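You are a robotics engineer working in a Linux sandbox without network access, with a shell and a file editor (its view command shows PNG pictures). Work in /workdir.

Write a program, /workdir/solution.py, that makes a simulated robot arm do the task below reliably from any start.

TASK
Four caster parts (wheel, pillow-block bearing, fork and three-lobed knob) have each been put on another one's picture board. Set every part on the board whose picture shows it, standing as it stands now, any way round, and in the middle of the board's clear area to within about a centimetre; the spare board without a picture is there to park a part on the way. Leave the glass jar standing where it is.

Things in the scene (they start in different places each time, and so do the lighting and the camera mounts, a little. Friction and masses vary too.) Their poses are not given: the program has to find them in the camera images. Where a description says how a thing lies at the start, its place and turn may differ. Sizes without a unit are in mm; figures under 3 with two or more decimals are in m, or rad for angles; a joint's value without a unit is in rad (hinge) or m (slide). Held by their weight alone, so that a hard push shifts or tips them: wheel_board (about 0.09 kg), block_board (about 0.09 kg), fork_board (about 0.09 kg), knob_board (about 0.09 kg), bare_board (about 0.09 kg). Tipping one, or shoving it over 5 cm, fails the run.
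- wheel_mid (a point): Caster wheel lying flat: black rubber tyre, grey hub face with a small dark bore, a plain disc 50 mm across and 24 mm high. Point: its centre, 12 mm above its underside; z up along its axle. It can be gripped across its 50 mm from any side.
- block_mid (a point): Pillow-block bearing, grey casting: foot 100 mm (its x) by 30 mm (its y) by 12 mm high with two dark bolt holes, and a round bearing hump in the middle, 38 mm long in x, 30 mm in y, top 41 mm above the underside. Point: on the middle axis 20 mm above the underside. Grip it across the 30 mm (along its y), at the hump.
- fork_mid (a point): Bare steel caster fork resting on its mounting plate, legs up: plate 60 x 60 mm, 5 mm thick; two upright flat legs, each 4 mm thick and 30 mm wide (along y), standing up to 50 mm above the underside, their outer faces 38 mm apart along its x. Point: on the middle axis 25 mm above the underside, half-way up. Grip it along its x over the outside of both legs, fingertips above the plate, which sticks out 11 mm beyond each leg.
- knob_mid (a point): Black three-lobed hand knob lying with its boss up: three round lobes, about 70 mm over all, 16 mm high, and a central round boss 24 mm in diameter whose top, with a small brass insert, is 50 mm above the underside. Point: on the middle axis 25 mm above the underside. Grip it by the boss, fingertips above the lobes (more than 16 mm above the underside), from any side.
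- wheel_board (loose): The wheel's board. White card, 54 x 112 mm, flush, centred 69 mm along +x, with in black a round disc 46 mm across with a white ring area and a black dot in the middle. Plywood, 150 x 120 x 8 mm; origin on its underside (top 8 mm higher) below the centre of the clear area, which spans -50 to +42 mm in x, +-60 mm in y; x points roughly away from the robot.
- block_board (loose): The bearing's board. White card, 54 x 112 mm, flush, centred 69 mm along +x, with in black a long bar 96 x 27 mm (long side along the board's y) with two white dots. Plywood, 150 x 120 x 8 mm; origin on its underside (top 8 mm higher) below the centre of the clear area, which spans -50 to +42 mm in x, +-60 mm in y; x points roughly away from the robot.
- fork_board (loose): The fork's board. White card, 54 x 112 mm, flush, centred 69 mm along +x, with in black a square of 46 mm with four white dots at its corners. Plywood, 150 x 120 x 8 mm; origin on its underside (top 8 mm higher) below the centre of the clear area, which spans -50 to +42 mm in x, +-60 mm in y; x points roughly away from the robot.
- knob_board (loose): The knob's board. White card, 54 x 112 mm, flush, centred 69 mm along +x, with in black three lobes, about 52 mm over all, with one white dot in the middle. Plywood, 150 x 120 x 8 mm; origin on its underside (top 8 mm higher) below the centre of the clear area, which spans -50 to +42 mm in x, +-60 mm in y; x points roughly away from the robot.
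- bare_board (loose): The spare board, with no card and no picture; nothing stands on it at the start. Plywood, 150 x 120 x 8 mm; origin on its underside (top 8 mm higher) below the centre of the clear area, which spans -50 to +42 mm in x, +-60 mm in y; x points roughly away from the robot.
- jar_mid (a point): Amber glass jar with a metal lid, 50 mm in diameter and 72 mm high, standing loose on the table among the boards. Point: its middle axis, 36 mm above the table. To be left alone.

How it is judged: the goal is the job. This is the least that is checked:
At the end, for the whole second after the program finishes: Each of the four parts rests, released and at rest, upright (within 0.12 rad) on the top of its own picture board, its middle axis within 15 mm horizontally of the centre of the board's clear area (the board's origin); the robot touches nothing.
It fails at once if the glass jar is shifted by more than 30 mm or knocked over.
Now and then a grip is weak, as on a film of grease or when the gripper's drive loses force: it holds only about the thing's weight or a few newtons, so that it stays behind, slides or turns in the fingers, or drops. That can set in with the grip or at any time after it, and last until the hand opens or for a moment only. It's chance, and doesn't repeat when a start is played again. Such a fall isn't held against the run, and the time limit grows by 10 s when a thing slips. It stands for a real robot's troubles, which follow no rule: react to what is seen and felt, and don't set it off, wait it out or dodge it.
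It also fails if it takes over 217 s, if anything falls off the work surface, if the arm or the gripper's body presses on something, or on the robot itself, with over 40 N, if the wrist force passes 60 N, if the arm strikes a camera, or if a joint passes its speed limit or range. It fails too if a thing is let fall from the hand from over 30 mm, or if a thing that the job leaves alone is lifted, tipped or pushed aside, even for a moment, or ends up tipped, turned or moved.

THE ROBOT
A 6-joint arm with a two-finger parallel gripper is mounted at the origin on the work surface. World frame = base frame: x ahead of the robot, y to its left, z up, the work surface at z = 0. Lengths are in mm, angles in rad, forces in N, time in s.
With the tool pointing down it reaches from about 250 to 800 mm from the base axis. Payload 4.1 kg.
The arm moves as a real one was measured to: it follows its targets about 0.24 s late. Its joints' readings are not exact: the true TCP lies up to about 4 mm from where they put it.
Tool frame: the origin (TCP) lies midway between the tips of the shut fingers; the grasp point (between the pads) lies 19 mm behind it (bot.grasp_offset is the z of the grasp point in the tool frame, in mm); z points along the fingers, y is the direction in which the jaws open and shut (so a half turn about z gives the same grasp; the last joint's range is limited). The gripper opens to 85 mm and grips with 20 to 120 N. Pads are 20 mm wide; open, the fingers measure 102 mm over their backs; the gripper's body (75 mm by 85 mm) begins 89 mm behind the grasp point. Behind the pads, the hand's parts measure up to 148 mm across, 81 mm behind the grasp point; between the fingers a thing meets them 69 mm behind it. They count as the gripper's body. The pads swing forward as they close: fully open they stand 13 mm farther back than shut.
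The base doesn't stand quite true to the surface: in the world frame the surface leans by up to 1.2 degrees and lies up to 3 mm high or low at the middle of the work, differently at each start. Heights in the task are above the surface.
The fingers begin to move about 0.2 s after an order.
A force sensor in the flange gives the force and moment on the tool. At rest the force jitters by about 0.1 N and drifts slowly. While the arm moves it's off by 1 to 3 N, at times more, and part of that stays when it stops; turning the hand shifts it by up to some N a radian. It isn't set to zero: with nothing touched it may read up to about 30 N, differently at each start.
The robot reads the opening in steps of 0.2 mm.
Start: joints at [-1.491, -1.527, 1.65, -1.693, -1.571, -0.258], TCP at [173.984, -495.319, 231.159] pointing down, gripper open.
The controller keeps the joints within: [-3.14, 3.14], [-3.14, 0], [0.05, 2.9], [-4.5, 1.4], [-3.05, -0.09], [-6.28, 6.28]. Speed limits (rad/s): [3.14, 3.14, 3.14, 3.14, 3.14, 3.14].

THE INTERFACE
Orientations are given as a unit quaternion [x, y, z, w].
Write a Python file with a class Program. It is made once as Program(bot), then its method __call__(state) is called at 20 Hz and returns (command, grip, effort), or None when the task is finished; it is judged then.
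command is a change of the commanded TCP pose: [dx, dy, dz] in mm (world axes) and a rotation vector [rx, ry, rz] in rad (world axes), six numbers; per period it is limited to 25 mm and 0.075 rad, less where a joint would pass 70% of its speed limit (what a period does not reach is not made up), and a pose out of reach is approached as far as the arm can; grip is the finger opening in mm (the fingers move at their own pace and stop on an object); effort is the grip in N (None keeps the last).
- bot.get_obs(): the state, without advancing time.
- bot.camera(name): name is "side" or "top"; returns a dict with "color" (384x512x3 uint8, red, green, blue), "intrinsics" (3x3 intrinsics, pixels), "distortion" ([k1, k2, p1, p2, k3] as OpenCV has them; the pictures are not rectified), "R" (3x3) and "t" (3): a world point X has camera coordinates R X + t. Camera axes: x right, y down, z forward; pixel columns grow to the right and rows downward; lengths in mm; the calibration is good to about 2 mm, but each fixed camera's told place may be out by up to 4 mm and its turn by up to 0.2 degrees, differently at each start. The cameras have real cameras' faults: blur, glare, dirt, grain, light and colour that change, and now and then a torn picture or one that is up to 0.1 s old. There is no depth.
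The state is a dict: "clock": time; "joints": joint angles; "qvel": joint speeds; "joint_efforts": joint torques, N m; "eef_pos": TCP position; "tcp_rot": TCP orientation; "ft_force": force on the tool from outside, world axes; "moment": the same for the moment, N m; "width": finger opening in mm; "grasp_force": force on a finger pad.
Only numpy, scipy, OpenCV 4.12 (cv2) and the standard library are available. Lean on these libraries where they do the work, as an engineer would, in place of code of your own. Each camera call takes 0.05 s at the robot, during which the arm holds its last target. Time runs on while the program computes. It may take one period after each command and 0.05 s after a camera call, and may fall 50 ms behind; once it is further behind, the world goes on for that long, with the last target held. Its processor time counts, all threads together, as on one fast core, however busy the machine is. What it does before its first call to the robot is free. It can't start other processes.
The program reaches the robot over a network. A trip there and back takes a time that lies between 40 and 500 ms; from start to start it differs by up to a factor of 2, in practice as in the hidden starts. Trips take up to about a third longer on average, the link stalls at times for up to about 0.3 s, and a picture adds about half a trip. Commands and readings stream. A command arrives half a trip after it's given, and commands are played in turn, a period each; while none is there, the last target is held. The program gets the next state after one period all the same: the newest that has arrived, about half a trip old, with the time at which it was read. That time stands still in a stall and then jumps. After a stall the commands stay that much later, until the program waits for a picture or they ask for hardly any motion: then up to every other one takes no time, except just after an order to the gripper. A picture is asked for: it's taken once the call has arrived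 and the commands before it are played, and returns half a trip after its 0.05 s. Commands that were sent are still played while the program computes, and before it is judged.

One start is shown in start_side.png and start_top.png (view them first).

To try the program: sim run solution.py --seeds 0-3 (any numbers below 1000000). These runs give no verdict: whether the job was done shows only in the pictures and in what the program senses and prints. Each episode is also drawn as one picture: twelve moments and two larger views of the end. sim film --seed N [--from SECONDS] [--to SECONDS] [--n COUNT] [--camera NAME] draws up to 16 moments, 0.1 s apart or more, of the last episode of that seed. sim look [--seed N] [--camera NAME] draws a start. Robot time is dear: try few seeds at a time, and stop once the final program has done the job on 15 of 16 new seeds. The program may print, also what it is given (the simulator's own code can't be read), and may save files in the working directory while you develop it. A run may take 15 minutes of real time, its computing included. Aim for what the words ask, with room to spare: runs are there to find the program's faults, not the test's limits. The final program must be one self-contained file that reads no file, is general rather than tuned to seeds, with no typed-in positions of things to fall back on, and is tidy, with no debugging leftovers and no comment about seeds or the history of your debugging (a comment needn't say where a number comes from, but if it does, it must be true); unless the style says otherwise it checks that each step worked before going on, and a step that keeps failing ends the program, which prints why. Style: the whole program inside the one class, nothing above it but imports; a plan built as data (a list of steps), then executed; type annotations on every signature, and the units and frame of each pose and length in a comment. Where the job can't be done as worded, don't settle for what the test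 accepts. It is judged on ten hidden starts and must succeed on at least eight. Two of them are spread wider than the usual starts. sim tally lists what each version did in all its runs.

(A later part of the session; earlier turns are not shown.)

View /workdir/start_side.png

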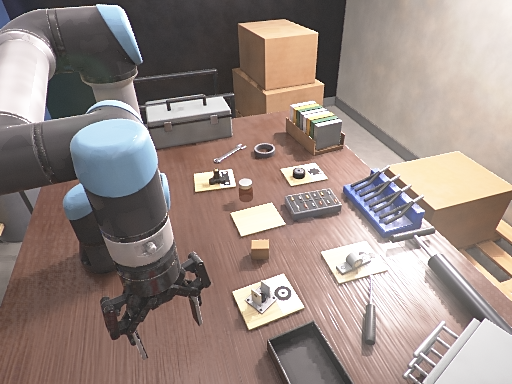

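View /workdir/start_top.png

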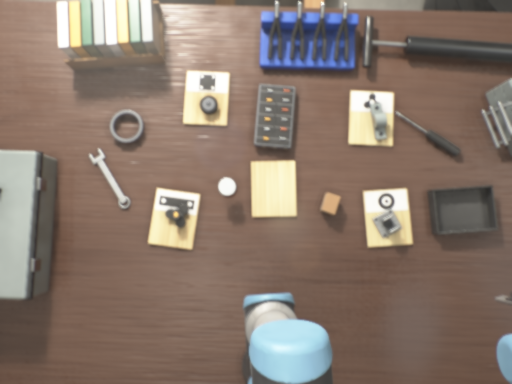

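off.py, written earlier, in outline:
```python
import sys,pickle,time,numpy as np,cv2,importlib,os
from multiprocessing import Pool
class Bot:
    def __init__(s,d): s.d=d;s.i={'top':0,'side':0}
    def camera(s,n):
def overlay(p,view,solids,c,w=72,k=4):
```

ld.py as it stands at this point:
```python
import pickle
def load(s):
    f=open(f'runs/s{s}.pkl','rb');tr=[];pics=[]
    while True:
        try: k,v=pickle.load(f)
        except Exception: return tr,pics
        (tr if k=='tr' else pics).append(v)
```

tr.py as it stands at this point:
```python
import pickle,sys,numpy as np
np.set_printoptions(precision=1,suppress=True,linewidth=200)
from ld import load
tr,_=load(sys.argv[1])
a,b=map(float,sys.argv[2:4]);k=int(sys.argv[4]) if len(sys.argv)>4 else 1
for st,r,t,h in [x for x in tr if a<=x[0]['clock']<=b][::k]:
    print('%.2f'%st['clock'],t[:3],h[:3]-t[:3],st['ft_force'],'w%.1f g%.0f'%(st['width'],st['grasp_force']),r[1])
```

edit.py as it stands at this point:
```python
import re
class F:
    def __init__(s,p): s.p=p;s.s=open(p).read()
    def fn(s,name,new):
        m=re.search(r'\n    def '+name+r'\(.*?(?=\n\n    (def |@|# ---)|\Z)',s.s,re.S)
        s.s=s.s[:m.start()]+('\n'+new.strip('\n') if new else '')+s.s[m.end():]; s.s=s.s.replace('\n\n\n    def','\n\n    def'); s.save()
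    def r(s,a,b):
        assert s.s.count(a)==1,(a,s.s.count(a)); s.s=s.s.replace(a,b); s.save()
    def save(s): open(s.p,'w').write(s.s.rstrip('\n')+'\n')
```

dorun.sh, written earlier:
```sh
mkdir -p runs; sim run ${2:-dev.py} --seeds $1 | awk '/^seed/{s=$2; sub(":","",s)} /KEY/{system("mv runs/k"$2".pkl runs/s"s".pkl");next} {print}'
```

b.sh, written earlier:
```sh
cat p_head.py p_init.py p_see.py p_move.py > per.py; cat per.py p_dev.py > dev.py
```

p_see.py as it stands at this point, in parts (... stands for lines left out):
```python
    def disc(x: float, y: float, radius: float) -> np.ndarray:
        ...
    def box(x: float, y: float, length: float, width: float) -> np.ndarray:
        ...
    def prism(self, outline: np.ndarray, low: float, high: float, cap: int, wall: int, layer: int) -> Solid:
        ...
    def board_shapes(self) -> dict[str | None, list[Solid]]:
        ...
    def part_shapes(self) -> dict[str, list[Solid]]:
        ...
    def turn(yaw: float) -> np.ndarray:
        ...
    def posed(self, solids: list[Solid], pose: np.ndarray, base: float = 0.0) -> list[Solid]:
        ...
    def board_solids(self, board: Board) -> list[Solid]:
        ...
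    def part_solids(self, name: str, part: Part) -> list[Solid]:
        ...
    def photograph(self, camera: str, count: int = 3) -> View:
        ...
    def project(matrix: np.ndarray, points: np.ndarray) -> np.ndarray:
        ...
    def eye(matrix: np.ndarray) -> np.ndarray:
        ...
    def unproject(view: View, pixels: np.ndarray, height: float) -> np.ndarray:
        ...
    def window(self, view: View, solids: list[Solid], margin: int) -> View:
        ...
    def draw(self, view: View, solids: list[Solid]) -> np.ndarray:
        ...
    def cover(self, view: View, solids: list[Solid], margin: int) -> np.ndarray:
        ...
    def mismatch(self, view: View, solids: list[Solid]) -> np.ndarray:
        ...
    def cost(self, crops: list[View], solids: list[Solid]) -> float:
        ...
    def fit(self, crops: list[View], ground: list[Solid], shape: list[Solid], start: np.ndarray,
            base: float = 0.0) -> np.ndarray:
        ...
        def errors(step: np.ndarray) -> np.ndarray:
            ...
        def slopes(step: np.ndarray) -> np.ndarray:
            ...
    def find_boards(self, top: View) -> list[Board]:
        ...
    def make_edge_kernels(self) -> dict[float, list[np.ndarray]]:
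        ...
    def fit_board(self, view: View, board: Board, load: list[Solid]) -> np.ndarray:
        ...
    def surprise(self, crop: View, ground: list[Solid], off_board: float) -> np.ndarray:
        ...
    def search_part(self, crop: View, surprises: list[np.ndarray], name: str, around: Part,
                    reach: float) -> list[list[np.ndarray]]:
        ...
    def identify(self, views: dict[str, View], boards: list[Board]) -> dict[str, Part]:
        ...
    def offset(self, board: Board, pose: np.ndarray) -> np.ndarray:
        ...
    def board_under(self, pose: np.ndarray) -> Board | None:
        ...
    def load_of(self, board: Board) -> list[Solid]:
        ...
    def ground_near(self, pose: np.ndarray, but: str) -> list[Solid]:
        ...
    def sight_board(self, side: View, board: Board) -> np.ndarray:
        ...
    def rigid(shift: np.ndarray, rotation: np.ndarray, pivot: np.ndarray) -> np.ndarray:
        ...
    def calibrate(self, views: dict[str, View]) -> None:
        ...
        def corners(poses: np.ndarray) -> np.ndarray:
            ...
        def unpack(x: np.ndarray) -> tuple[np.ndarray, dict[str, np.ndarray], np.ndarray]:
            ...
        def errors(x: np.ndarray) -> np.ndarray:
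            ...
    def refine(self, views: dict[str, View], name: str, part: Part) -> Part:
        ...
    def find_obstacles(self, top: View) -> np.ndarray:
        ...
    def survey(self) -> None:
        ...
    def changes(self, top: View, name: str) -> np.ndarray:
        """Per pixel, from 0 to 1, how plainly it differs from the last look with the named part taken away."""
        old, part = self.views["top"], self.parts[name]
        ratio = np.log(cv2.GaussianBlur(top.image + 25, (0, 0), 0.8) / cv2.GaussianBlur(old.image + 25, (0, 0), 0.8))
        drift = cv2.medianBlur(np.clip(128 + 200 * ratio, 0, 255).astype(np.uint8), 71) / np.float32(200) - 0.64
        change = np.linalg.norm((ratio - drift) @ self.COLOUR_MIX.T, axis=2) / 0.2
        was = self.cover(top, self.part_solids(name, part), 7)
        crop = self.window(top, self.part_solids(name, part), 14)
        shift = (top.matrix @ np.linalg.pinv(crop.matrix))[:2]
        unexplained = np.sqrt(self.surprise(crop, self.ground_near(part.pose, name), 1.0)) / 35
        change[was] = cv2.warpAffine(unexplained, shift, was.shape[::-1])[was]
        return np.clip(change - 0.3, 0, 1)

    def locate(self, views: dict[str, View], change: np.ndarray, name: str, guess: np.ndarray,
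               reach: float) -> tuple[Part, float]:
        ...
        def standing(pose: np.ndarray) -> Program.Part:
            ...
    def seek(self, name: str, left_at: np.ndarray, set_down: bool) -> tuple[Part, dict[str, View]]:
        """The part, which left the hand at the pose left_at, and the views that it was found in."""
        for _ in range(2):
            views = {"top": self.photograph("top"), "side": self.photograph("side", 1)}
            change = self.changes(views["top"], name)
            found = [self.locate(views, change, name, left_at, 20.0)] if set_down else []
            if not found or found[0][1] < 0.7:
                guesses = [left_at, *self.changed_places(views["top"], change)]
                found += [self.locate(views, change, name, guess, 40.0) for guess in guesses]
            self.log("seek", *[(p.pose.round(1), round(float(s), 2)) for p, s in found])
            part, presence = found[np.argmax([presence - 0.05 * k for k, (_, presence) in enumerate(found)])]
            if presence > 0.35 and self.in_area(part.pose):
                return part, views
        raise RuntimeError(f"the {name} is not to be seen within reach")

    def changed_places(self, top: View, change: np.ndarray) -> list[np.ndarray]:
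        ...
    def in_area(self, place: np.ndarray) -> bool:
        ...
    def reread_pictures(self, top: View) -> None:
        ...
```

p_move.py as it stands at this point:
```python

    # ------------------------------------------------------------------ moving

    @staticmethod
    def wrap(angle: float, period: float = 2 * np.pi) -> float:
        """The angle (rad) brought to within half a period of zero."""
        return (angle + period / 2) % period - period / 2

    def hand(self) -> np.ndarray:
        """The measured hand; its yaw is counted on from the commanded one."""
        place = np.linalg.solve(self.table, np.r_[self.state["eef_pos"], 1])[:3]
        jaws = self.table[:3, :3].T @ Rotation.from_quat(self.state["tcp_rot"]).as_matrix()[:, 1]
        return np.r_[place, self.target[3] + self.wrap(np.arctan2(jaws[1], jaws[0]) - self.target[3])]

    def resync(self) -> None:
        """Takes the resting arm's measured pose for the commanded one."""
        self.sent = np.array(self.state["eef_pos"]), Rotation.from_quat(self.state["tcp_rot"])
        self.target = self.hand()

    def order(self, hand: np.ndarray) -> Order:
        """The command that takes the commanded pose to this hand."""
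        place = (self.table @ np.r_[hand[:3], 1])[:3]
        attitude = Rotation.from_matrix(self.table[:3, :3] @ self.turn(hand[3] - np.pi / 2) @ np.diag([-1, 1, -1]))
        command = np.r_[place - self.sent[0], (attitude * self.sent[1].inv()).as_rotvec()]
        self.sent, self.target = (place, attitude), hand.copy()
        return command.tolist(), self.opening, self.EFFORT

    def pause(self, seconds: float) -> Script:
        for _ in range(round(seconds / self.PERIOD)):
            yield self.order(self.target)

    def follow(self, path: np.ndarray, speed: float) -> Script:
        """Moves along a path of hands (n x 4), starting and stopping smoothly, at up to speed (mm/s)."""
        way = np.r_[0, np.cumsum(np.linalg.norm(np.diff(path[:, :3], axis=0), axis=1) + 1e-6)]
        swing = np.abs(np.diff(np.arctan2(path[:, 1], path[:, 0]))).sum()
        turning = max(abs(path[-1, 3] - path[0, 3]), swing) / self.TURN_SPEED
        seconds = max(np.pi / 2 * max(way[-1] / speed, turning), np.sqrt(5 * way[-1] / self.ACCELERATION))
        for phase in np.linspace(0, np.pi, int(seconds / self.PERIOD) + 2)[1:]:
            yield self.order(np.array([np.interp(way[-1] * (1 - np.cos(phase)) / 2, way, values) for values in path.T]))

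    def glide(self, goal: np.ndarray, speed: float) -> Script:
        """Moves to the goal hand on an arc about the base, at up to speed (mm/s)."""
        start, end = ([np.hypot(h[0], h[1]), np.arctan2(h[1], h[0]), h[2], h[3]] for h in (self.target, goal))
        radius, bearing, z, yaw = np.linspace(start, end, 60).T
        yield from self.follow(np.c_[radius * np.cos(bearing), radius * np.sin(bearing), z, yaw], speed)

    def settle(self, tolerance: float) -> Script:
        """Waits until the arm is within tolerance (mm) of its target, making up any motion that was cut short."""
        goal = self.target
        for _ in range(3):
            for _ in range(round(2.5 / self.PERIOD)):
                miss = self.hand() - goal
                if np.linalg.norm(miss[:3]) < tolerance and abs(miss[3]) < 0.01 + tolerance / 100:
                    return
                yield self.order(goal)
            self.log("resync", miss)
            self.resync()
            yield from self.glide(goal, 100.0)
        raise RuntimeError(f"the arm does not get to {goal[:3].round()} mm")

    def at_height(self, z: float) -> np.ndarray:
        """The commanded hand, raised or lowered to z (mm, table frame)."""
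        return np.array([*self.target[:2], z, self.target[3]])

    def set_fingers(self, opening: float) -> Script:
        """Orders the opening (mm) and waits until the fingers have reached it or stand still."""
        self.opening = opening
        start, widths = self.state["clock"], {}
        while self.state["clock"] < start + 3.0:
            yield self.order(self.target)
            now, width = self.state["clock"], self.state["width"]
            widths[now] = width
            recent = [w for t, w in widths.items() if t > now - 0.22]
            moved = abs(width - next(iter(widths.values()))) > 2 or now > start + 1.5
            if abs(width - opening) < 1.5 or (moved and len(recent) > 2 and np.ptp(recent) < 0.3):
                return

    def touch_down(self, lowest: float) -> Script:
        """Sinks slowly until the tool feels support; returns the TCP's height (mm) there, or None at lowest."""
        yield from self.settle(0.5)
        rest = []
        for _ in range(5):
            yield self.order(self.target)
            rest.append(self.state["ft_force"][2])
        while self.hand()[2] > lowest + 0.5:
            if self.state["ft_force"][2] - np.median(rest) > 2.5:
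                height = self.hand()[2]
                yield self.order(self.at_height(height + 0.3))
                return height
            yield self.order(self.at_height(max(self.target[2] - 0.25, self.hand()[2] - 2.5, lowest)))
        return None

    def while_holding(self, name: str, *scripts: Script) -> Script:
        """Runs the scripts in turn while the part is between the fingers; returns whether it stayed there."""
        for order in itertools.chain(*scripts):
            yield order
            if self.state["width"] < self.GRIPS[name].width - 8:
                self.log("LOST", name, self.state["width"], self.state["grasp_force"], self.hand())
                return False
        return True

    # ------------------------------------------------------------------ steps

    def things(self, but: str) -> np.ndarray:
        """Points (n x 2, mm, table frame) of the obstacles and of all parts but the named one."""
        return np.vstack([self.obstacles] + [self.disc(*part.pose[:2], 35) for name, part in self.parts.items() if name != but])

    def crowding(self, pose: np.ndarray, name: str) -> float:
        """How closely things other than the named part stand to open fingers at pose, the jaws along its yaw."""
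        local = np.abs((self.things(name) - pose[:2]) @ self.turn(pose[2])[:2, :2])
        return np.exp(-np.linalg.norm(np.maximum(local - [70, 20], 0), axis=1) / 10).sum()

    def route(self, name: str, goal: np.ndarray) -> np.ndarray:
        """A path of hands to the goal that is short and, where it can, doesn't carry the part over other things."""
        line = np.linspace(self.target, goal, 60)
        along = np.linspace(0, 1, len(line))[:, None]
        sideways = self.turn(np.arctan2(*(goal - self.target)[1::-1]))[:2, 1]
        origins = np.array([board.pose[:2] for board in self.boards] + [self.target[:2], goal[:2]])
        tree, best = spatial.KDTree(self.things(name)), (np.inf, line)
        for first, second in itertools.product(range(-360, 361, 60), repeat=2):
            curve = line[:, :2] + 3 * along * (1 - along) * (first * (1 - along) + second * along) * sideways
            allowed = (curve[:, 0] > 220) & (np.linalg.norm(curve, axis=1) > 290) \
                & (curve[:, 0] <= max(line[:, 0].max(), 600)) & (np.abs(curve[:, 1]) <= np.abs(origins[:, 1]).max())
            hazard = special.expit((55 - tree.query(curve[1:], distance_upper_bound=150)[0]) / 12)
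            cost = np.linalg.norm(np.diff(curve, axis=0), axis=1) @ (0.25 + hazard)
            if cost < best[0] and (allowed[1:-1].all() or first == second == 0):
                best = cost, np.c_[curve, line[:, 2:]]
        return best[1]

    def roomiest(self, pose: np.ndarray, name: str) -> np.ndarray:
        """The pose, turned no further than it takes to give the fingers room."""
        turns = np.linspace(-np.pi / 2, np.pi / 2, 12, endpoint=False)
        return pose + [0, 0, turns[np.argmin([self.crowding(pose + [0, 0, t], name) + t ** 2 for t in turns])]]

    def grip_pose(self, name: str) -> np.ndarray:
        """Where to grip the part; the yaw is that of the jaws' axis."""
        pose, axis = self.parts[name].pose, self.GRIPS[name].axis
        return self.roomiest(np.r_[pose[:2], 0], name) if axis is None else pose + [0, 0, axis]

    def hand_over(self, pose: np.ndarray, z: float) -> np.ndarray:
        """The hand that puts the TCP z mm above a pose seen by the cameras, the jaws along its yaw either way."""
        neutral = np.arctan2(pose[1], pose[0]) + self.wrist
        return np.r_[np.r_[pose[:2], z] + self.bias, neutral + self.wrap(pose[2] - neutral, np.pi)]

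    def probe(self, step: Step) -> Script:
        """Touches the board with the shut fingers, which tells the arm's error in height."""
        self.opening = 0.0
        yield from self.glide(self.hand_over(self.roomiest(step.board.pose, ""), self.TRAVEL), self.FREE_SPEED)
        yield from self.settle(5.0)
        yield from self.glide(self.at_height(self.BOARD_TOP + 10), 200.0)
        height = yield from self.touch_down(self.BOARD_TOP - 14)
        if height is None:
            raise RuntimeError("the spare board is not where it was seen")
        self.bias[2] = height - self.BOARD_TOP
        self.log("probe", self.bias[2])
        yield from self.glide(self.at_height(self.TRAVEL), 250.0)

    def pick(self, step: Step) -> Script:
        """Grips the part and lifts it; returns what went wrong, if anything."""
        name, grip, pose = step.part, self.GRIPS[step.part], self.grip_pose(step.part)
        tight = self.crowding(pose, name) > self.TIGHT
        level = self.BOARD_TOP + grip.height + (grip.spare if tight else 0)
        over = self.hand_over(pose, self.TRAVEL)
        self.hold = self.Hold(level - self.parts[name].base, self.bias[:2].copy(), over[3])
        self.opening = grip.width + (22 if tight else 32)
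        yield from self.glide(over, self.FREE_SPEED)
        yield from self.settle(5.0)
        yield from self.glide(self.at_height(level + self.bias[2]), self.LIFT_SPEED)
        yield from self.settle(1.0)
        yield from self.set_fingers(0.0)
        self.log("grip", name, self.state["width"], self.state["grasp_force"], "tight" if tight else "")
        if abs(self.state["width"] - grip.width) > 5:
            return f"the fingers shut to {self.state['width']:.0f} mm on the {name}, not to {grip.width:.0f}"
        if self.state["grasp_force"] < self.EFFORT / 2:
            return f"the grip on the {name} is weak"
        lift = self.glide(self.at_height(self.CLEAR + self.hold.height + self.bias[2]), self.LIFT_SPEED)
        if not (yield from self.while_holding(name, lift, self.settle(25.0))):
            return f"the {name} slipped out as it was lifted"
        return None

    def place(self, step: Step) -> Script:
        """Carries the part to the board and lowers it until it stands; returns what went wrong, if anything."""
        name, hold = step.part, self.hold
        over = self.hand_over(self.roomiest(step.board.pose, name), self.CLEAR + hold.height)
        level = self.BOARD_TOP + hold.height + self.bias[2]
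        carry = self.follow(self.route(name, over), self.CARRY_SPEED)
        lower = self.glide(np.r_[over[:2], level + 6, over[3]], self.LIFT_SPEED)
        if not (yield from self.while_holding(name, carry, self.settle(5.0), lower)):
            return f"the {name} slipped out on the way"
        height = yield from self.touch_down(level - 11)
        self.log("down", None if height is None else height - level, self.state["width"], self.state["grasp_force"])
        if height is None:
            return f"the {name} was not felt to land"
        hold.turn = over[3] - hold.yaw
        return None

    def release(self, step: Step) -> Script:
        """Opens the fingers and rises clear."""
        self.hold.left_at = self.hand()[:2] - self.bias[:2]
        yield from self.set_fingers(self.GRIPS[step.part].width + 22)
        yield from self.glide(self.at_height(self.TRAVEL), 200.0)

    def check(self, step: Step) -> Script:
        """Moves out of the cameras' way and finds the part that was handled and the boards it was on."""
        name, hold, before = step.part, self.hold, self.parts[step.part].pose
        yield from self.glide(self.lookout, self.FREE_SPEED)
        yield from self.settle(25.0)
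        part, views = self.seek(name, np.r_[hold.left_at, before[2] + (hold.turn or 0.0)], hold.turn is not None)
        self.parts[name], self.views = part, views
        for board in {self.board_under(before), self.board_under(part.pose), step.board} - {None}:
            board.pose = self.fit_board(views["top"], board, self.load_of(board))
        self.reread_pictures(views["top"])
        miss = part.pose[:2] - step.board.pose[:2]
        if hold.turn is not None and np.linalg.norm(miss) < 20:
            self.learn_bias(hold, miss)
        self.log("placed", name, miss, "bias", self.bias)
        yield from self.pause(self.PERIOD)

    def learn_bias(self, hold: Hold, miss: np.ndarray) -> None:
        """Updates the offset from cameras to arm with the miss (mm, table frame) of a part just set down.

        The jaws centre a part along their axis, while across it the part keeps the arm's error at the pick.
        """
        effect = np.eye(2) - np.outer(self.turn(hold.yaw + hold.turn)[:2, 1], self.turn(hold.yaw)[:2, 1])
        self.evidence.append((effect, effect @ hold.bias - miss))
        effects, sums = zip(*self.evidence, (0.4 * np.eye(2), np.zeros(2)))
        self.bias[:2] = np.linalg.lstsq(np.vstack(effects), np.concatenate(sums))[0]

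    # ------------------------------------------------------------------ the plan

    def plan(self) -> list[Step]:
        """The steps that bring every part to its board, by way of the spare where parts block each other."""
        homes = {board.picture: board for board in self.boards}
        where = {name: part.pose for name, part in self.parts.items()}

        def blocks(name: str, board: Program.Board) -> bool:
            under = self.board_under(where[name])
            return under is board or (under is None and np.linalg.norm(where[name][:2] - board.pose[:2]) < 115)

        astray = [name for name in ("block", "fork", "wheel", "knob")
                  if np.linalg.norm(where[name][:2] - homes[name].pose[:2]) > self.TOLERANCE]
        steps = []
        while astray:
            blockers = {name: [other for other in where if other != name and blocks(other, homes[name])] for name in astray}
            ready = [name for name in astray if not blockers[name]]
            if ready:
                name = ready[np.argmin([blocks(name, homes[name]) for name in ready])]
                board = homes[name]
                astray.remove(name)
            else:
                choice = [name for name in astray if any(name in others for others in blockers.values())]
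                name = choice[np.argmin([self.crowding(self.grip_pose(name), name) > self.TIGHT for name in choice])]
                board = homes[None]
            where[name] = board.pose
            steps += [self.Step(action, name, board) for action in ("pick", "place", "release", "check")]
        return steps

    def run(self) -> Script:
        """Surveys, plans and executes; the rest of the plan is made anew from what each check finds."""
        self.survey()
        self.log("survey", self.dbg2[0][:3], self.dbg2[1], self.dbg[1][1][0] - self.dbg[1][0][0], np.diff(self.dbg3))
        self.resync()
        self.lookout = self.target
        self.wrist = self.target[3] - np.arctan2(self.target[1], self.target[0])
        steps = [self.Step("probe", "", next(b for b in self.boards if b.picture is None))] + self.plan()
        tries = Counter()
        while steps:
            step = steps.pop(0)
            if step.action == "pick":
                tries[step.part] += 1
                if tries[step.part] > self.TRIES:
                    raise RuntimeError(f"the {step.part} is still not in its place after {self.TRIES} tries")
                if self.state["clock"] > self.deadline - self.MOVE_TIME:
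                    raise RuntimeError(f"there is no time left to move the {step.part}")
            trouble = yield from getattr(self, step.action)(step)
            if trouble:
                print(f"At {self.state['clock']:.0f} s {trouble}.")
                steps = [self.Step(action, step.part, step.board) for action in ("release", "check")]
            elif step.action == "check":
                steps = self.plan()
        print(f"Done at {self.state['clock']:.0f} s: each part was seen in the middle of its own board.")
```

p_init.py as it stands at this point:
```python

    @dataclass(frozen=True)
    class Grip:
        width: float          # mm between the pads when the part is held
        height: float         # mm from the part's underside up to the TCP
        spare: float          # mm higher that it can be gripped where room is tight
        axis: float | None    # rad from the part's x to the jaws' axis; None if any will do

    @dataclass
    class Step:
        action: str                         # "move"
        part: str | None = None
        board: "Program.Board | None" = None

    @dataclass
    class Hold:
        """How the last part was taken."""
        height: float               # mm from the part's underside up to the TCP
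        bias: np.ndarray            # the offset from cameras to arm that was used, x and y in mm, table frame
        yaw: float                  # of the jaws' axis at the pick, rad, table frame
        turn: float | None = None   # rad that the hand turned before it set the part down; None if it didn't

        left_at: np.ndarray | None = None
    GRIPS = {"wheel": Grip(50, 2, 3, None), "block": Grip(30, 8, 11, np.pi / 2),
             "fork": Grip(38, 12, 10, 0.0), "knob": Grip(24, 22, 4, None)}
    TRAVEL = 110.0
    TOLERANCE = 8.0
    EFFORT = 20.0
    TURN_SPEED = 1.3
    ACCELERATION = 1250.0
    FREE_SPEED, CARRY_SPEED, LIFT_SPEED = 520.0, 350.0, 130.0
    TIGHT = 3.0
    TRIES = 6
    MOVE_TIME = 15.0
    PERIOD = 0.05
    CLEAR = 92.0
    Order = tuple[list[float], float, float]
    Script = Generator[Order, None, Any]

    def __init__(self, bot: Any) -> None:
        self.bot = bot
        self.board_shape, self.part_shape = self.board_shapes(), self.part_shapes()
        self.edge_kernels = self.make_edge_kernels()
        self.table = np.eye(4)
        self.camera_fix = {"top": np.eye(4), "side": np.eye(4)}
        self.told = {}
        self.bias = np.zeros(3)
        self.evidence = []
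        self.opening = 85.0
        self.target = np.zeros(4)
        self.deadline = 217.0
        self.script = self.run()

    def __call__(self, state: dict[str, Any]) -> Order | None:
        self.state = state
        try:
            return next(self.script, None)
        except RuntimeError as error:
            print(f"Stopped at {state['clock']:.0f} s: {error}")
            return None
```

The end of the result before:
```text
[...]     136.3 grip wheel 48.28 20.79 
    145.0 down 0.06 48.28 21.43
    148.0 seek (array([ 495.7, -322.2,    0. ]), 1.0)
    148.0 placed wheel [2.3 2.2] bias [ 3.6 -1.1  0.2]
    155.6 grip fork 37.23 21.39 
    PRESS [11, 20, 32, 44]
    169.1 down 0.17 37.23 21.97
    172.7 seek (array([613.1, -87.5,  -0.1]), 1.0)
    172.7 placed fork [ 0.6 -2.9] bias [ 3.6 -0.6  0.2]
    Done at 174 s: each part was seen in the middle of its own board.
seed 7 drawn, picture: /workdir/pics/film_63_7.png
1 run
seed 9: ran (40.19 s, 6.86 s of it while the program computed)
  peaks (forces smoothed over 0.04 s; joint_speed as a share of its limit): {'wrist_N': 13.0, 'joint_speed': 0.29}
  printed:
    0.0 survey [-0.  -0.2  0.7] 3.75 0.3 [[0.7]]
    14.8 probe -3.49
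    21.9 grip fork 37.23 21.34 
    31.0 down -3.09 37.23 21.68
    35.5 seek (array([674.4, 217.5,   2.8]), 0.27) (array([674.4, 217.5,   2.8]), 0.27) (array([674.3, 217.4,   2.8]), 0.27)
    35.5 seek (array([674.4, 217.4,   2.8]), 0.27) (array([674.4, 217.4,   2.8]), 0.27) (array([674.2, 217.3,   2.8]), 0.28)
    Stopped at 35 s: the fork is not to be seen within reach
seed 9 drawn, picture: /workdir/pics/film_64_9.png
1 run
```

```bash
cd /workdir; cat > loc2.py <<'E'
from off import *
from ld import load
class RB:
    def __init__(s,pics): s.p=list(pics)
    def camera(s,n):
        assert s.p[0][1]==n; return s.p.pop(0)[2]
tr,pics=load(9);b=RB(pics);p=Program(b);p.survey();v=p.photograph('top');ch=p.changes(v,'fork')
cv2.imwrite('o.png',cv2.resize(np.hstack([p.views['top'].image[...,::-1][40:260,100:420],v.image[...,::-1][40:260,100:420],np.dstack([ch*255]*3)[40:260,100:420]]),None,fx=2,fy=2))
E
python3 loc2.py; python3 tr.py 7 42.3 44 2; python3 tr.py 7 144.6 145.8 1
```

View /workdir/o.png

```text
42.34 [404.2 323.3  30.2] [-0. -0.  0.] [-2.8 -8.6  0.6] w41.3 g0 0.0
42.45 [404.2 323.3  30.2] [0. 0. 0.] [ 0.5 -8.8  2.4] w25.2 g0 0.0
42.54 [404.2 323.3  30.2] [0.2 0.1 0.2] [-2.5 -9.   3.6] w22.6 g21 0.0
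42.64 [404.2 323.3  30.2] [0.2 0.1 0.2] [-2.3 -8.3  2.1] w22.6 g21 0.0
42.74 [404.2 323.3  32. ] [ 0.2  0.1 -1.7] [-2.3 -8.6  2.7] w22.6 g20 0.0
42.83 [404.2 323.3  37.5] [ 0.1  0.1 -7.2] [-2.3 -8.7  2.1] w23.1 g12 0.0
42.94 [404.2 323.3  46. ] [  0.1   0.1 -15.7] [-2.5 -8.6  1.8] w23.1 g12 0.0
43.02 [404.2 323.3  56.8] [  0.    0.  -26.5] [-2.7 -8.6  0.3] w23.1 g12 0.0
43.14 [404.2 323.3  69. ] [ -0.1  -0.1 -37.3] [-2.2 -8.7 -0.3] w23.1 g11 0.0
43.24 [404.2 323.3  81.5] [ -0.1  -0.1 -46.2] [-1.9 -8.3 -0.8] w23.1 g11 0.0
43.34 [404.2 323.3  93.2] [ -0.1  -0.  -51.5] [-2.9 -8.6 -0.8] w23.1 g9 0.0
43.36 [404.2 323.3 103. ] [ -0.1  -0.  -60. ] [-2.7 -8.2 -0.8] w23.1 g9 0.0
43.36 [404.2 323.3 110. ] [ -0.1  -0.  -67.1] [-2.7 -8.2 -0.8] w23.1 g9 0.0
43.64 [404.2 323.3 112.3] [  0.3   0.2 -41.7] [-2.  -8.8 -0.3] w0.2 g0 46
43.74 [404.2 323.3 112.3] [  0.3   0.1 -35.9] [-2.3 -8.2  0.8] w0.0 g0 46
43.85 [404.2 323.3 112.3] [  0.   0. -31.] [-2.6 -8.7  0.2] w0.0 g0 46
43.93 [404.2 323.3 112.3] [  0.    0.  -25.1] [-2.3 -8.9 -0.2] w0.0 g0 46
144.63 [ 497.2 -324.6    9.2] [-0.3 -0.   2.4] [ 2.3 -7.9  0.1] w48.3 g21 0.0
144.69 [ 497.2 -324.6    8.9] [-0.3 -0.   2.4] [ 2.2 -7.9 -0.3] w48.3 g21 0.0
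144.74 [ 497.2 -324.6    8.7] [-0.3 -0.   2.4] [ 2.3 -7.8 -0.1] w48.3 g21 0.0
144.78 [ 497.2 -324.6    8.4] [-0.3 -0.   2.4] [ 2.3 -8.  -0. ] w48.3 g21 0.0
144.84 [ 497.2 -324.6    8.2] [-0.3 -0.   2.4] [ 2.2 -8.2  0. ] w48.3 g21 0.0
144.89 [ 497.2 -324.6    7.9] [-0.3 -0.   2.4] [ 1.9 -7.8  0.9] w48.3 g21 0.0
144.93 [ 497.2 -324.6   10.5] [-0.3 -0.1 -0.3] [ 0.4 -6.8  4.7] w48.3 g21 0.0
144.99 [ 497.2 -324.6   10.5] [-0.2 -0.2 -0.4] [-0.3 -6.2  7.7] w48.3 g21 72
145.04 [ 497.2 -324.6   10.5] [-0.1 -0.2 -0.5] [-0.9 -5.8 10.4] w48.3 g22 72
145.09 [ 497.2 -324.6   10.5] [-0.  -0.3 -0.5] [-1.8 -5.2 13.4] w48.3 g22 72
145.14 [ 497.2 -324.6   10.5] [ 0.  -0.4 -0.6] [-2.5 -4.4 16.2] w48.3 g22 72
145.18 [ 497.2 -324.6   10.5] [ 0.1 -0.4 -0.6] [-2.9 -4.3 18.7] w48.3 g22 72
145.24 [ 497.2 -324.6   10.5] [ 0.2 -0.5 -0.6] [-2.8 -4.2 17.8] w48.3 g22 72
145.29 [ 497.2 -324.6   10.5] [ 0.1 -0.4 -0.5] [-0.4 -6.3 10.9] w48.3 g22 72
145.34 [ 497.2 -324.6   10.5] [ 0.1 -0.4 -0.4] [ 2.1 -8.2  5.3] w48.3 g21 72
145.39 [ 497.2 -324.6   10.5] [ 0.  -0.4 -0.3] [ 3.1 -8.7  2. ] w48.3 g21 72
145.44 [ 497.2 -324.6   10.5] [-0.2 -0.2 -0.4] [ 2.2 -8.   1.2] w54.2 g0 72
145.48 [ 497.2 -324.6   10.5] [-0.2 -0.1 -0.3] [ 2.  -8.1  1. ] w60.4 g0 72
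145.54 [ 497.2 -324.6   10.5] [-0.2 -0.1 -0.2] [ 2.  -8.2  1. ] w69.2 g0 72
145.59 [ 497.2 -324.6   11.5] [-0.2 -0.1 -1.1] [ 2.3 -8.1  1. ] w71.9 g0 72
145.64 [ 497.2 -324.6   14.3] [-0.2 -0.1 -3.8] [ 2.1 -8.3  0.9] w71.9 g0 72
145.69 [ 497.2 -324.6   18.9] [-0.2 -0.1 -8.4] [ 2.1 -8.2  0.7] w72.1 g0 72
145.74 [ 497.2 -324.6   25.1] [ -0.2  -0.1 -14.6] [ 2.3 -7.9  0.8] w72.1 g0 72
145.79 [ 497.2 -324.6   32.6] [ -0.2  -0.1 -22.1] [ 2.1 -8.1  0.8] w72.1 g0 72
[ WARN:0@5.426] global loadsave.cpp:1063 imwrite_ Unsupported depth image for selected encoder is fallbacked to CV_8U.
```

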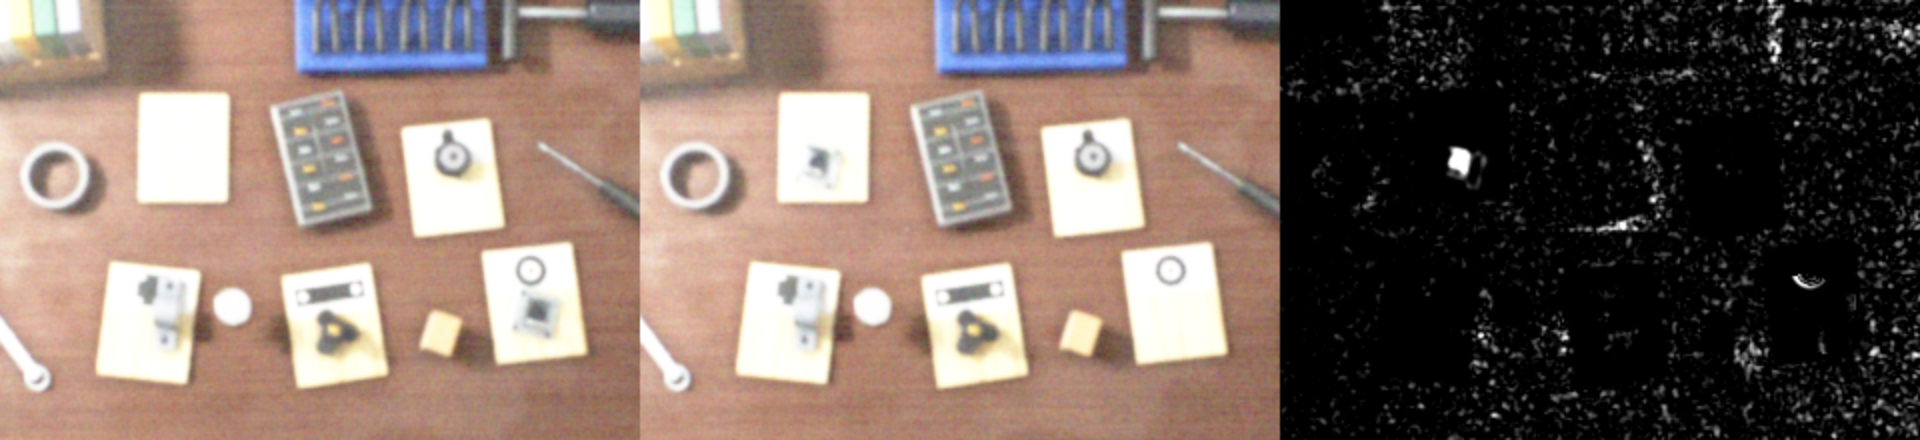

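```bash
cd /workdir; python3 - <<'E'
from edit import F
f=F('p_see.py')
f.r('''        old, part = self.views["top"], self.parts[name]
        ratio = np.log(cv2.GaussianBlur(top.image + 25, (0, 0), 0.8) / cv2.GaussianBlur(old.image + 25, (0, 0), 0.8))
        drift = cv2.medianBlur(np.clip(128 + 200 * ratio, 0, 255).astype(np.uint8), 71) / np.float32(200) - 0.64
        change = np.linalg.norm((ratio - drift) @ self.COLOUR_MIX.T, axis=2) / 0.2
''','''        part = self.parts[name]
        new, old = (cv2.GaussianBlur(view.image, (0, 0), 1.0) for view in (top, self.views["top"]))
        gain = cv2.medianBlur(np.clip(128 * (new + 1) / (old + 1) + 0.5, 0, 255).astype(np.uint8), 71) / np.float32(128)
        differences = [np.linalg.norm((new - np.minimum(old * g, 255)) @ self.COLOUR_MIX.T, axis=2) for g in (gain, 1)]
        change = np.min(differences, axis=0) / 25
''')
f.r('''            if not found or found[0][1] < 0.7:
                guesses = [left_at, *self.changed_places(views["top"], change)]
                found += [self.locate(views, change, name, guess, 40.0) for guess in guesses]
''','''            if not found or found[0][1] < 0.5:
                guesses = [left_at, *self.changed_places(views["top"], change)]
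                found += [self.locate(views, change, name, guess, 40.0) for guess in guesses]
''')
f.r("presence > 0.35 and","presence > (0.2 if set_down else 0.3) and")
f=F('p_move.py')
f.fn('touch_down','''
    def touch_down(self, likely: float, lowest: float) -> Script:
        """Sinks until the tool feels support; returns the TCP's height there, or None if it got to lowest.

        Heights are mm in the table frame. The arm stops late and is stiffer the nearer the base, so the
        pace is set by the force that the overshoot would build, and is halved close to the likely height.
        """
        yield from self.settle(0.7)
        rest = []
        for _ in range(4):
            yield self.order(self.target)
            rest.append(self.state["ft_force"][2])
        give = min(np.sum(self.target[:2] ** 2) / 4e6, 0.12)  # mm per N
        while (height := self.hand()[2]) > lowest + 0.5:
            if self.state["ft_force"][2] - np.median(rest) > 2.5:
                yield from itertools.islice(self.hold_at(self.at_height(height + 2.0)), 2)
                yield self.order(self.at_height(height + 0.3))
                return height
            lead = give * (60.0 if self.target[2] > likely + 3 else 32.0)  # mm that the target may run ahead
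            pace = lead / 0.5 * self.PERIOD
            yield self.order(self.at_height(min(self.target[2], max(self.target[2] - pace, height - lead, lowest))))
        return None
'''.replace("""                yield from itertools.islice(self.hold_at(self.at_height(height + 2.0)), 2)
                yield self.order(self.at_height(height + 0.3))
""","""                for rise in (2.0, 1.0, 0.3):
                    yield self.order(self.at_height(height + rise))
"""))
f.r('''self.BOARD_TOP + 10), 200.0)
        height = yield from self.touch_down(self.BOARD_TOP - 14)''','''self.BOARD_TOP + 10), 200.0)
        height = yield from self.touch_down(self.BOARD_TOP + 3, self.BOARD_TOP - 14)''')
f.r('''            return f"the {name} slipped out as it was lifted"
''','''            return f"the {name} slipped out as it was lifted"
        if self.state["grasp_force"] < self.WEAK:
            yield from self.lower(name, level + self.bias[2])
            return f"the grip on the {name} weakened, so it was put back"
''')
f.r('< self.EFFORT / 2:','< self.WEAK:')
f.fn('place','''
    def lower(self, name: str, level: float) -> Script:
        """Lowers the held part until it stands, which is due at the TCP height level (mm); returns whether it does.

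        It may have slid down in the fingers, so the whole length by which it could hang lower is felt for.
        """
        slack = self.GRIPS[name].top - self.hold.height - 6
        if not (yield from self.while_holding(name, self.glide(self.at_height(level + max(slack, 8)), self.LIFT_SPEED))):
            return False
        height = yield from self.touch_down(level, level - 11)
        self.log("down", None if height is None else height - level, self.state["width"], self.state["grasp_force"])
        return height is not None and self.holds(name)

    def place(self, step: Step) -> Script:
        """Carries the part to the board and lowers it until it stands; returns what went wrong, if anything."""
        name, hold = step.part, self.hold
        over = self.hand_over(self.roomiest(step.board.pose, name), self.CLEAR + hold.height)
        carry = self.follow(self.route(name, over), self.CARRY_SPEED)
        if not (yield from self.while_holding(name, carry, self.settle(15.0))):
            return f"the {name} slipped out on the way"
        if not (yield from self.lower(name, self.BOARD_TOP + hold.height + self.bias[2])):
            return f"the {name} was not felt to land"
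        hold.turn = over[3] - hold.yaw
        return None
''')
f.r('''            if self.state["width"] < self.GRIPS[name].width - 8:''','''            if not self.holds(name):''')
f.r('''    def while_holding(''','''    def holds(self, name: str) -> bool:
        return self.state["width"] > self.GRIPS[name].width - 8

    def while_holding(''')
f.r('''        swing = np.abs(np.diff(np.arctan2(path[:, 1], path[:, 0]))).sum()
        turning = max(abs(path[-1, 3] - path[0, 3]), swing) / self.TURN_SPEED
''','''        swing, twist = np.diff(np.arctan2(path[:, 1], path[:, 0])), np.diff(path[:, 3])
        turning = np.abs([swing, twist, (twist - swing) / 1.3]).sum(1).max() / self.TURN_SPEED
''')
f.r("self.settle(5.0)\n        yield from self.glide(self.at_height(level","self.settle(10.0)\n        yield from self.glide(self.at_height(level")
f.r("self.settle(25.0)\n        part","self.settle(80.0)\n        part")
f=F('p_init.py')
f.r("        spare: float","        top: float            # mm from the part's underside to its top\n        spare: float")
f.r('''Grip(50, 2, 3, None), "block": Grip(30, 8, 11, np.pi / 2),
             "fork": Grip(38, 12, 10, 0.0), "knob": Grip(24, 22, 4, None)}''','''Grip(50, 5, 24, 0, None), "block": Grip(30, 10, 41, 9, np.pi / 2),
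             "fork": Grip(38, 16, 50, 6, 0.0), "knob": Grip(24, 24, 50, 2, None)}''')
f.r("520.0, 350.0, 130.0","800.0, 350.0, 150.0\n    WEAK = 15.0")
f.r("TURN_SPEED = 1.3","TURN_SPEED = 1.4")
E
bash b.sh; cat > loc3.py <<'E'
from off import *
from ld import load
class RB:
    def __init__(s,pics): s.p=list(pics)
    def camera(s,n):
        assert s.p[0][1]==n; return s.p.pop(0)[2]
for seed,seq in ((9,[('fork',None)]),(7,[('block',None),('knob',0),('knob','knob'),('block','block'),('fork',0),('fork',None),('wheel','wheel'),('fork','fork')])):
    tr,pics=load(seed);p=Program(RB(pics));p.log=print;p.survey();H={x.picture:x for x in p.boards}
    for n,h in seq:
        p.parts[n],p.views=p.seek(n,p.parts[n].pose if h==0 else H[h].pose,False)
E
OMP_NUM_THREADS=1 python3 loc3.py; bash dorun.sh 9-12
```

```text
seek (array([674.4, 217.5,   2.8]), 0.49) (array([674.3, 217.4,   2.8]), 0.49)
seek (array([418.2, -22. ,   1.5]), 1.0) (array([418.2, -22.6,   1.5]), 1.0) (array([654.7, 196.2,  -0. ]), 0.2)
seek (array([400.1, 325.2,   0.1]), 0.98) (array([400.2, 325.1,   0.1]), 0.98)
seek (array([609.3, 239. ,   0.1]), 1.0) (array([609.3, 239.2,   0.1]), 1.0)
seek (array([373.7, 320.8,   1.6]), 0.99) (array([373.7, 320.8,   1.6]), 0.99)
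seek (array([ 538.3, -320.9,    2.9]), 0.89) (array([ 538.2, -320.9,    2.9]), 0.89)
seek (array([421.3, -29.5,   3. ]), 1.0) (array([421.7, -31. ,   3. ]), 1.0) (array([ 552.3, -313.6,    0.4]), 0.23)
seek (array([ 495.7, -322.3,    0.1]), 1.0) (array([ 495.7, -322.3,   -0. ]), 1.0) (array([675.7, -87.5,   0. ]), 0.28)
seek (array([613. , -87.5,  -0.1]), 1.0) (array([613.1, -87.4,   3.1]), 1.0)
seed 9: ran (121.61 s, 7.6 s of it while the program computed)
  peaks (forces smoothed over 0.04 s; joint_speed as a share of its limit): {'wrist_N': 17.6, 'joint_speed': 0.39}
  printed:
    0.0 survey [-0.  -0.2  0.7] 3.75 0.3 [[0.7]]
    12.4 resync [ -9.3 -13.6   2.   -0. ]
    16.7 probe -3.51
    23.3 grip fork 37.23 21.52 
    32.4 down -3.08 37.23 22.25
    36.5 seek (array([674. , 217.8,   2.8]), 0.49) (array([674. , 217.8,   2.8]), 0.49) (array([674.2, 217.6,   2.8]), 0.49)
    36.5 placed fork [-0.7  5.2] bias [ 1.1 -2.7 -3.5]
    44.9 resync [ 9.3 13.6 -2.  -0. ]
    46.5 grip wheel 48.11 21.05 
    54.0 down 2.46 48.11 21.71
    56.7 seek (array([ 449.9, -257.1,   -0.1]), 1.0)
    56.7 placed wheel [1.1 4.2] bias [ 0.7 -3.7 -3.5]
    63.4 grip knob 22.61 20.45 
    72.0 down -0.35 22.61 21.13
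    74.8 seek (array([ 624.1, -159.8,    1.6]), 1.0)
    74.8 placed knob [-0.2 -1.7] bias [ 0.7 -3.5 -3.5]
    80.4 resync [ -24.7 -114.2   13.1    0. ]
    84.4 grip block 29.24 19.99 tight
    90.4 resync [-0.1  0.  -0.1  0.1]
    94.7 down 1.86 29.24 20.84
    97.6 seek (array([425.2,   9. ,   1.6]), 0.81)
    97.6 placed block [0.  0.6] bias [ 0.6 -3.5 -3.5]
    105.2 resync [ 4.9 15.5 -4.7  0. ]
    106.8 grip fork 37.4 20.93 
    114.7 down 1.66 37.4 21.89
    119.0 seek (array([434.7, 263.7,   3. ]), 0.57)
    119.0 placed fork [-0.9 -1.2] bias [ 0.7 -3.5 -3.5]
    Done at 120 s: each part was seen in the middle of its own board.
seed 10: ran (137.86 s, 7.47 s of it while the program computed)
  peaks (forces smoothed over 0.04 s; joint_speed as a share of its limit): {'wrist_N': 21.12, 'joint_speed': 0.43}
  printed:
    0.0 survey [0.5 0.7 0.6] 4.03 0.67 [[0.6]]
    15.1 probe 0.27
    19.5 grip block 28.9 20.95 
    28.1 down 2.16 29.07 21.76
    32.4 seek (array([426. ,  99.2,   1.4]), 1.0)
    32.4 placed block [-2.1  3.3] bias [ 2.5 -1.7  0.3]
    38.9 resync [-6.  -3.5  1.8  0. ]
    40.4 grip knob 22.44 21.05 
    48.5 down -0.62 22.44 22.1
    53.0 seek (array([624.1, 271.5,   0.8]), 1.0)
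    53.0 placed knob [ 0.4 -1.6] bias [ 2.4 -1.   0.3]
    59.6 grip block 29.07 20.43 
    68.1 down -0.8 29.07 21.17
    70.8 seek (array([ 558.5, -256.1,   -1.3]), 1.0)
    70.8 placed block [0.7 0.9] bias [ 2.1 -1.2  0.3]
    79.3 resync [ 7.9  4.8 -2.4 -0. ]
    80.8 grip fork 37.23 21.13 
    89.9 down 0.41 37.23 21.62
    94.1 seek (array([428.1,  98.6,   3. ]), 1.0)
    94.1 placed fork [0.1 2.8] bias [ 2.  -1.2  0.3]
    99.2 grip wheel 48.28 19.65 
    108.2 down 0.39 48.11 21.66
    112.5 seek (array([371.2, 266.4,   0. ]), 1.0)
    112.5 placed wheel [-0.3  1. ] bias [ 2.  -1.4  0.3]
    119.0 grip fork 37.06 21.74 
    126.6 resync [-0.1  0.1 -0.1  0. ]
    132.5 down 1.07 37.06 22.67
    135.0 seek (array([ 370.7, -285. ,   -0. ]), 1.0)
    135.0 placed fork [1.2 1.1] bias [ 1.7 -1.5  0.3]
    Done at 136 s: each part was seen in the middle of its own board.
seed 11: ran (130.84 s, 6.88 s of it while the program computed)
  peaks (forces smoothed over 0.04 s; joint_speed as a share of its limit): {'wrist_N': 18.17, 'joint_speed': 0.37}
  printed:
    0.0 survey [ 0.  -0.2 -0.1] 2.12 0.33 [[0.7]]
    12.3 probe -1.78
    17.2 grip block 29.07 20.46 
    24.2 down 1.07 29.07 21.3
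    26.9 seek (array([ 533.8, -330.5,   -1.4]), 0.91)
    26.9 placed block [ 0.6 -0.4] bias [-0.5  0.8 -1.8]
    34.0 grip knob 22.44 20.66 
    41.7 resync [-0.1 -0.3 -0.   0.1]
    45.0 down 3.4 22.44 21.0
    47.8 seek (array([ 509.7, -164.7,    1.9]), 0.99)
    47.8 placed knob [-4.3 -1.2] bias [ 1.   0.9 -1.8]
    54.3 resync [ 8.6  8.5 -2.9  0. ]
    55.9 grip block 29.07 20.25 
    67.1 down -3.18 29.07 20.28
    71.5 seek (array([371.4, 346.8,   1.5]), 0.75)
    71.5 placed block [-5.   3.9] bias [ 2.7  0.  -1.8]
    77.0 resync [-21.3 -32.1   8.3   0. ]
    80.2 grip fork 37.06 21.23 
    87.8 down 2.17 37.06 22.08
    90.4 seek (array([ 535.1, -331.1,    0.2]), 0.99)
    90.4 placed fork [-1.3  0.2] bias [ 2.8 -0.  -1.8]
    97.7 grip wheel 48.11 20.8 
    105.1 down 0.57 47.94 21.54
    109.5 seek (array([436.1,  28. ,  -0. ]), 1.0)
    109.5 placed wheel [-4. -0.] bias [ 3.5 -0.2 -1.8]
    114.7 grip fork 37.06 21.08 
    123.6 down -1.08 37.06 22.16
    128.0 seek (array([662.3, 228.9,  -0. ]), 0.95)
    128.0 placed fork [-1.6  1.1] bias [ 3.8 -0.4 -1.8]
    Done at 129 s: each part was seen in the middle of its own board.
seed 12: ran (150.16 s, 7.11 s of it while the program computed)
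  peaks (forces smoothed over 0.04 s; joint_speed as a share of its limit): {'wrist_N': 20.61, 'joint_speed': 0.42}
  printed:
    0.0 survey [ 0.1 -0.5 -1.1] 9.03 0.86 [[1.1]]
    13.5 probe -0.64
    18.0 grip block 29.07 21.09 
    25.2 down -1.24 29.07 22.17
    29.4 seek (array([590.8, 228.3,   1.3]), 0.97)
    29.4 placed block [-6.6  4.3] bias [ 5.9  0.8 -0.6]
    35.8 grip knob 22.44 20.62 
    45.6 down 0.86 22.44 21.22
    48.5 seek (array([431.3, -43.7,   0. ]), 1.0)
    48.5 placed knob [ 1.4 10.9] bias [ 4.3 -4.2 -0.6]
    55.1 resync [12.7 21.4 -5.8  0. ]
    58.0 grip block 29.41 20.86 
    65.2 down 1.39 29.41 21.54
    69.2 seek (array([644.5, -86.9,   1.2]), 1.0)
    69.2 placed block [0.3 1.6] bias [ 4.3 -4.2 -0.6]
    74.7 resync [-14.9 -25.5   6.6  -0. ]
    77.6 grip knob 22.44 20.69 
    84.9 down 0.21 22.44 21.39
    87.8 seek (array([430.1, -54.6,  -0. ]), 0.92)
    87.8 placed knob [ 0.2 -0.1] bias [ 4.3 -4.2 -0.6]
    94.4 resync [12.2 20.5 -5.4  0. ]
    96.1 grip fork 37.23 21.34 
    105.3 down -1.98 37.23 22.57
    109.5 seek (array([595.5, 218.6,   3. ]), 0.94)
    109.5 placed fork [-1.4 -5.2] bias [ 3.8 -3.6 -0.6]
    116.7 grip wheel 48.28 19.33 
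    125.0 down 2.57 48.11 21.74
    127.4 seek (array([ 367.1, -295.8,   -3.3]), 1.0)
    127.4 placed wheel [1.7 1.7] bias [ 3.5 -4.1 -0.6]
    134.1 grip fork 37.06 21.24 
    143.0 down 0.32 37.06 22.38
    147.4 seek (array([348.9, 331.4,  -0. ]), 0.99)
    147.4 placed fork [0.2 1.7] bias [ 3.6 -4.1 -0.6]
    Done at 149 s: each part was seen in the middle of its own board.
seed 9 drawn, picture: /workdir/pics/film_68_9.png
seed 10 drawn, picture: /workdir/pics/film_68_10.png
seed 11 drawn, picture: /workdir/pics/film_68_11.png
seed 12 drawn, picture: /workdir/pics/film_68_12.png
4 run
```

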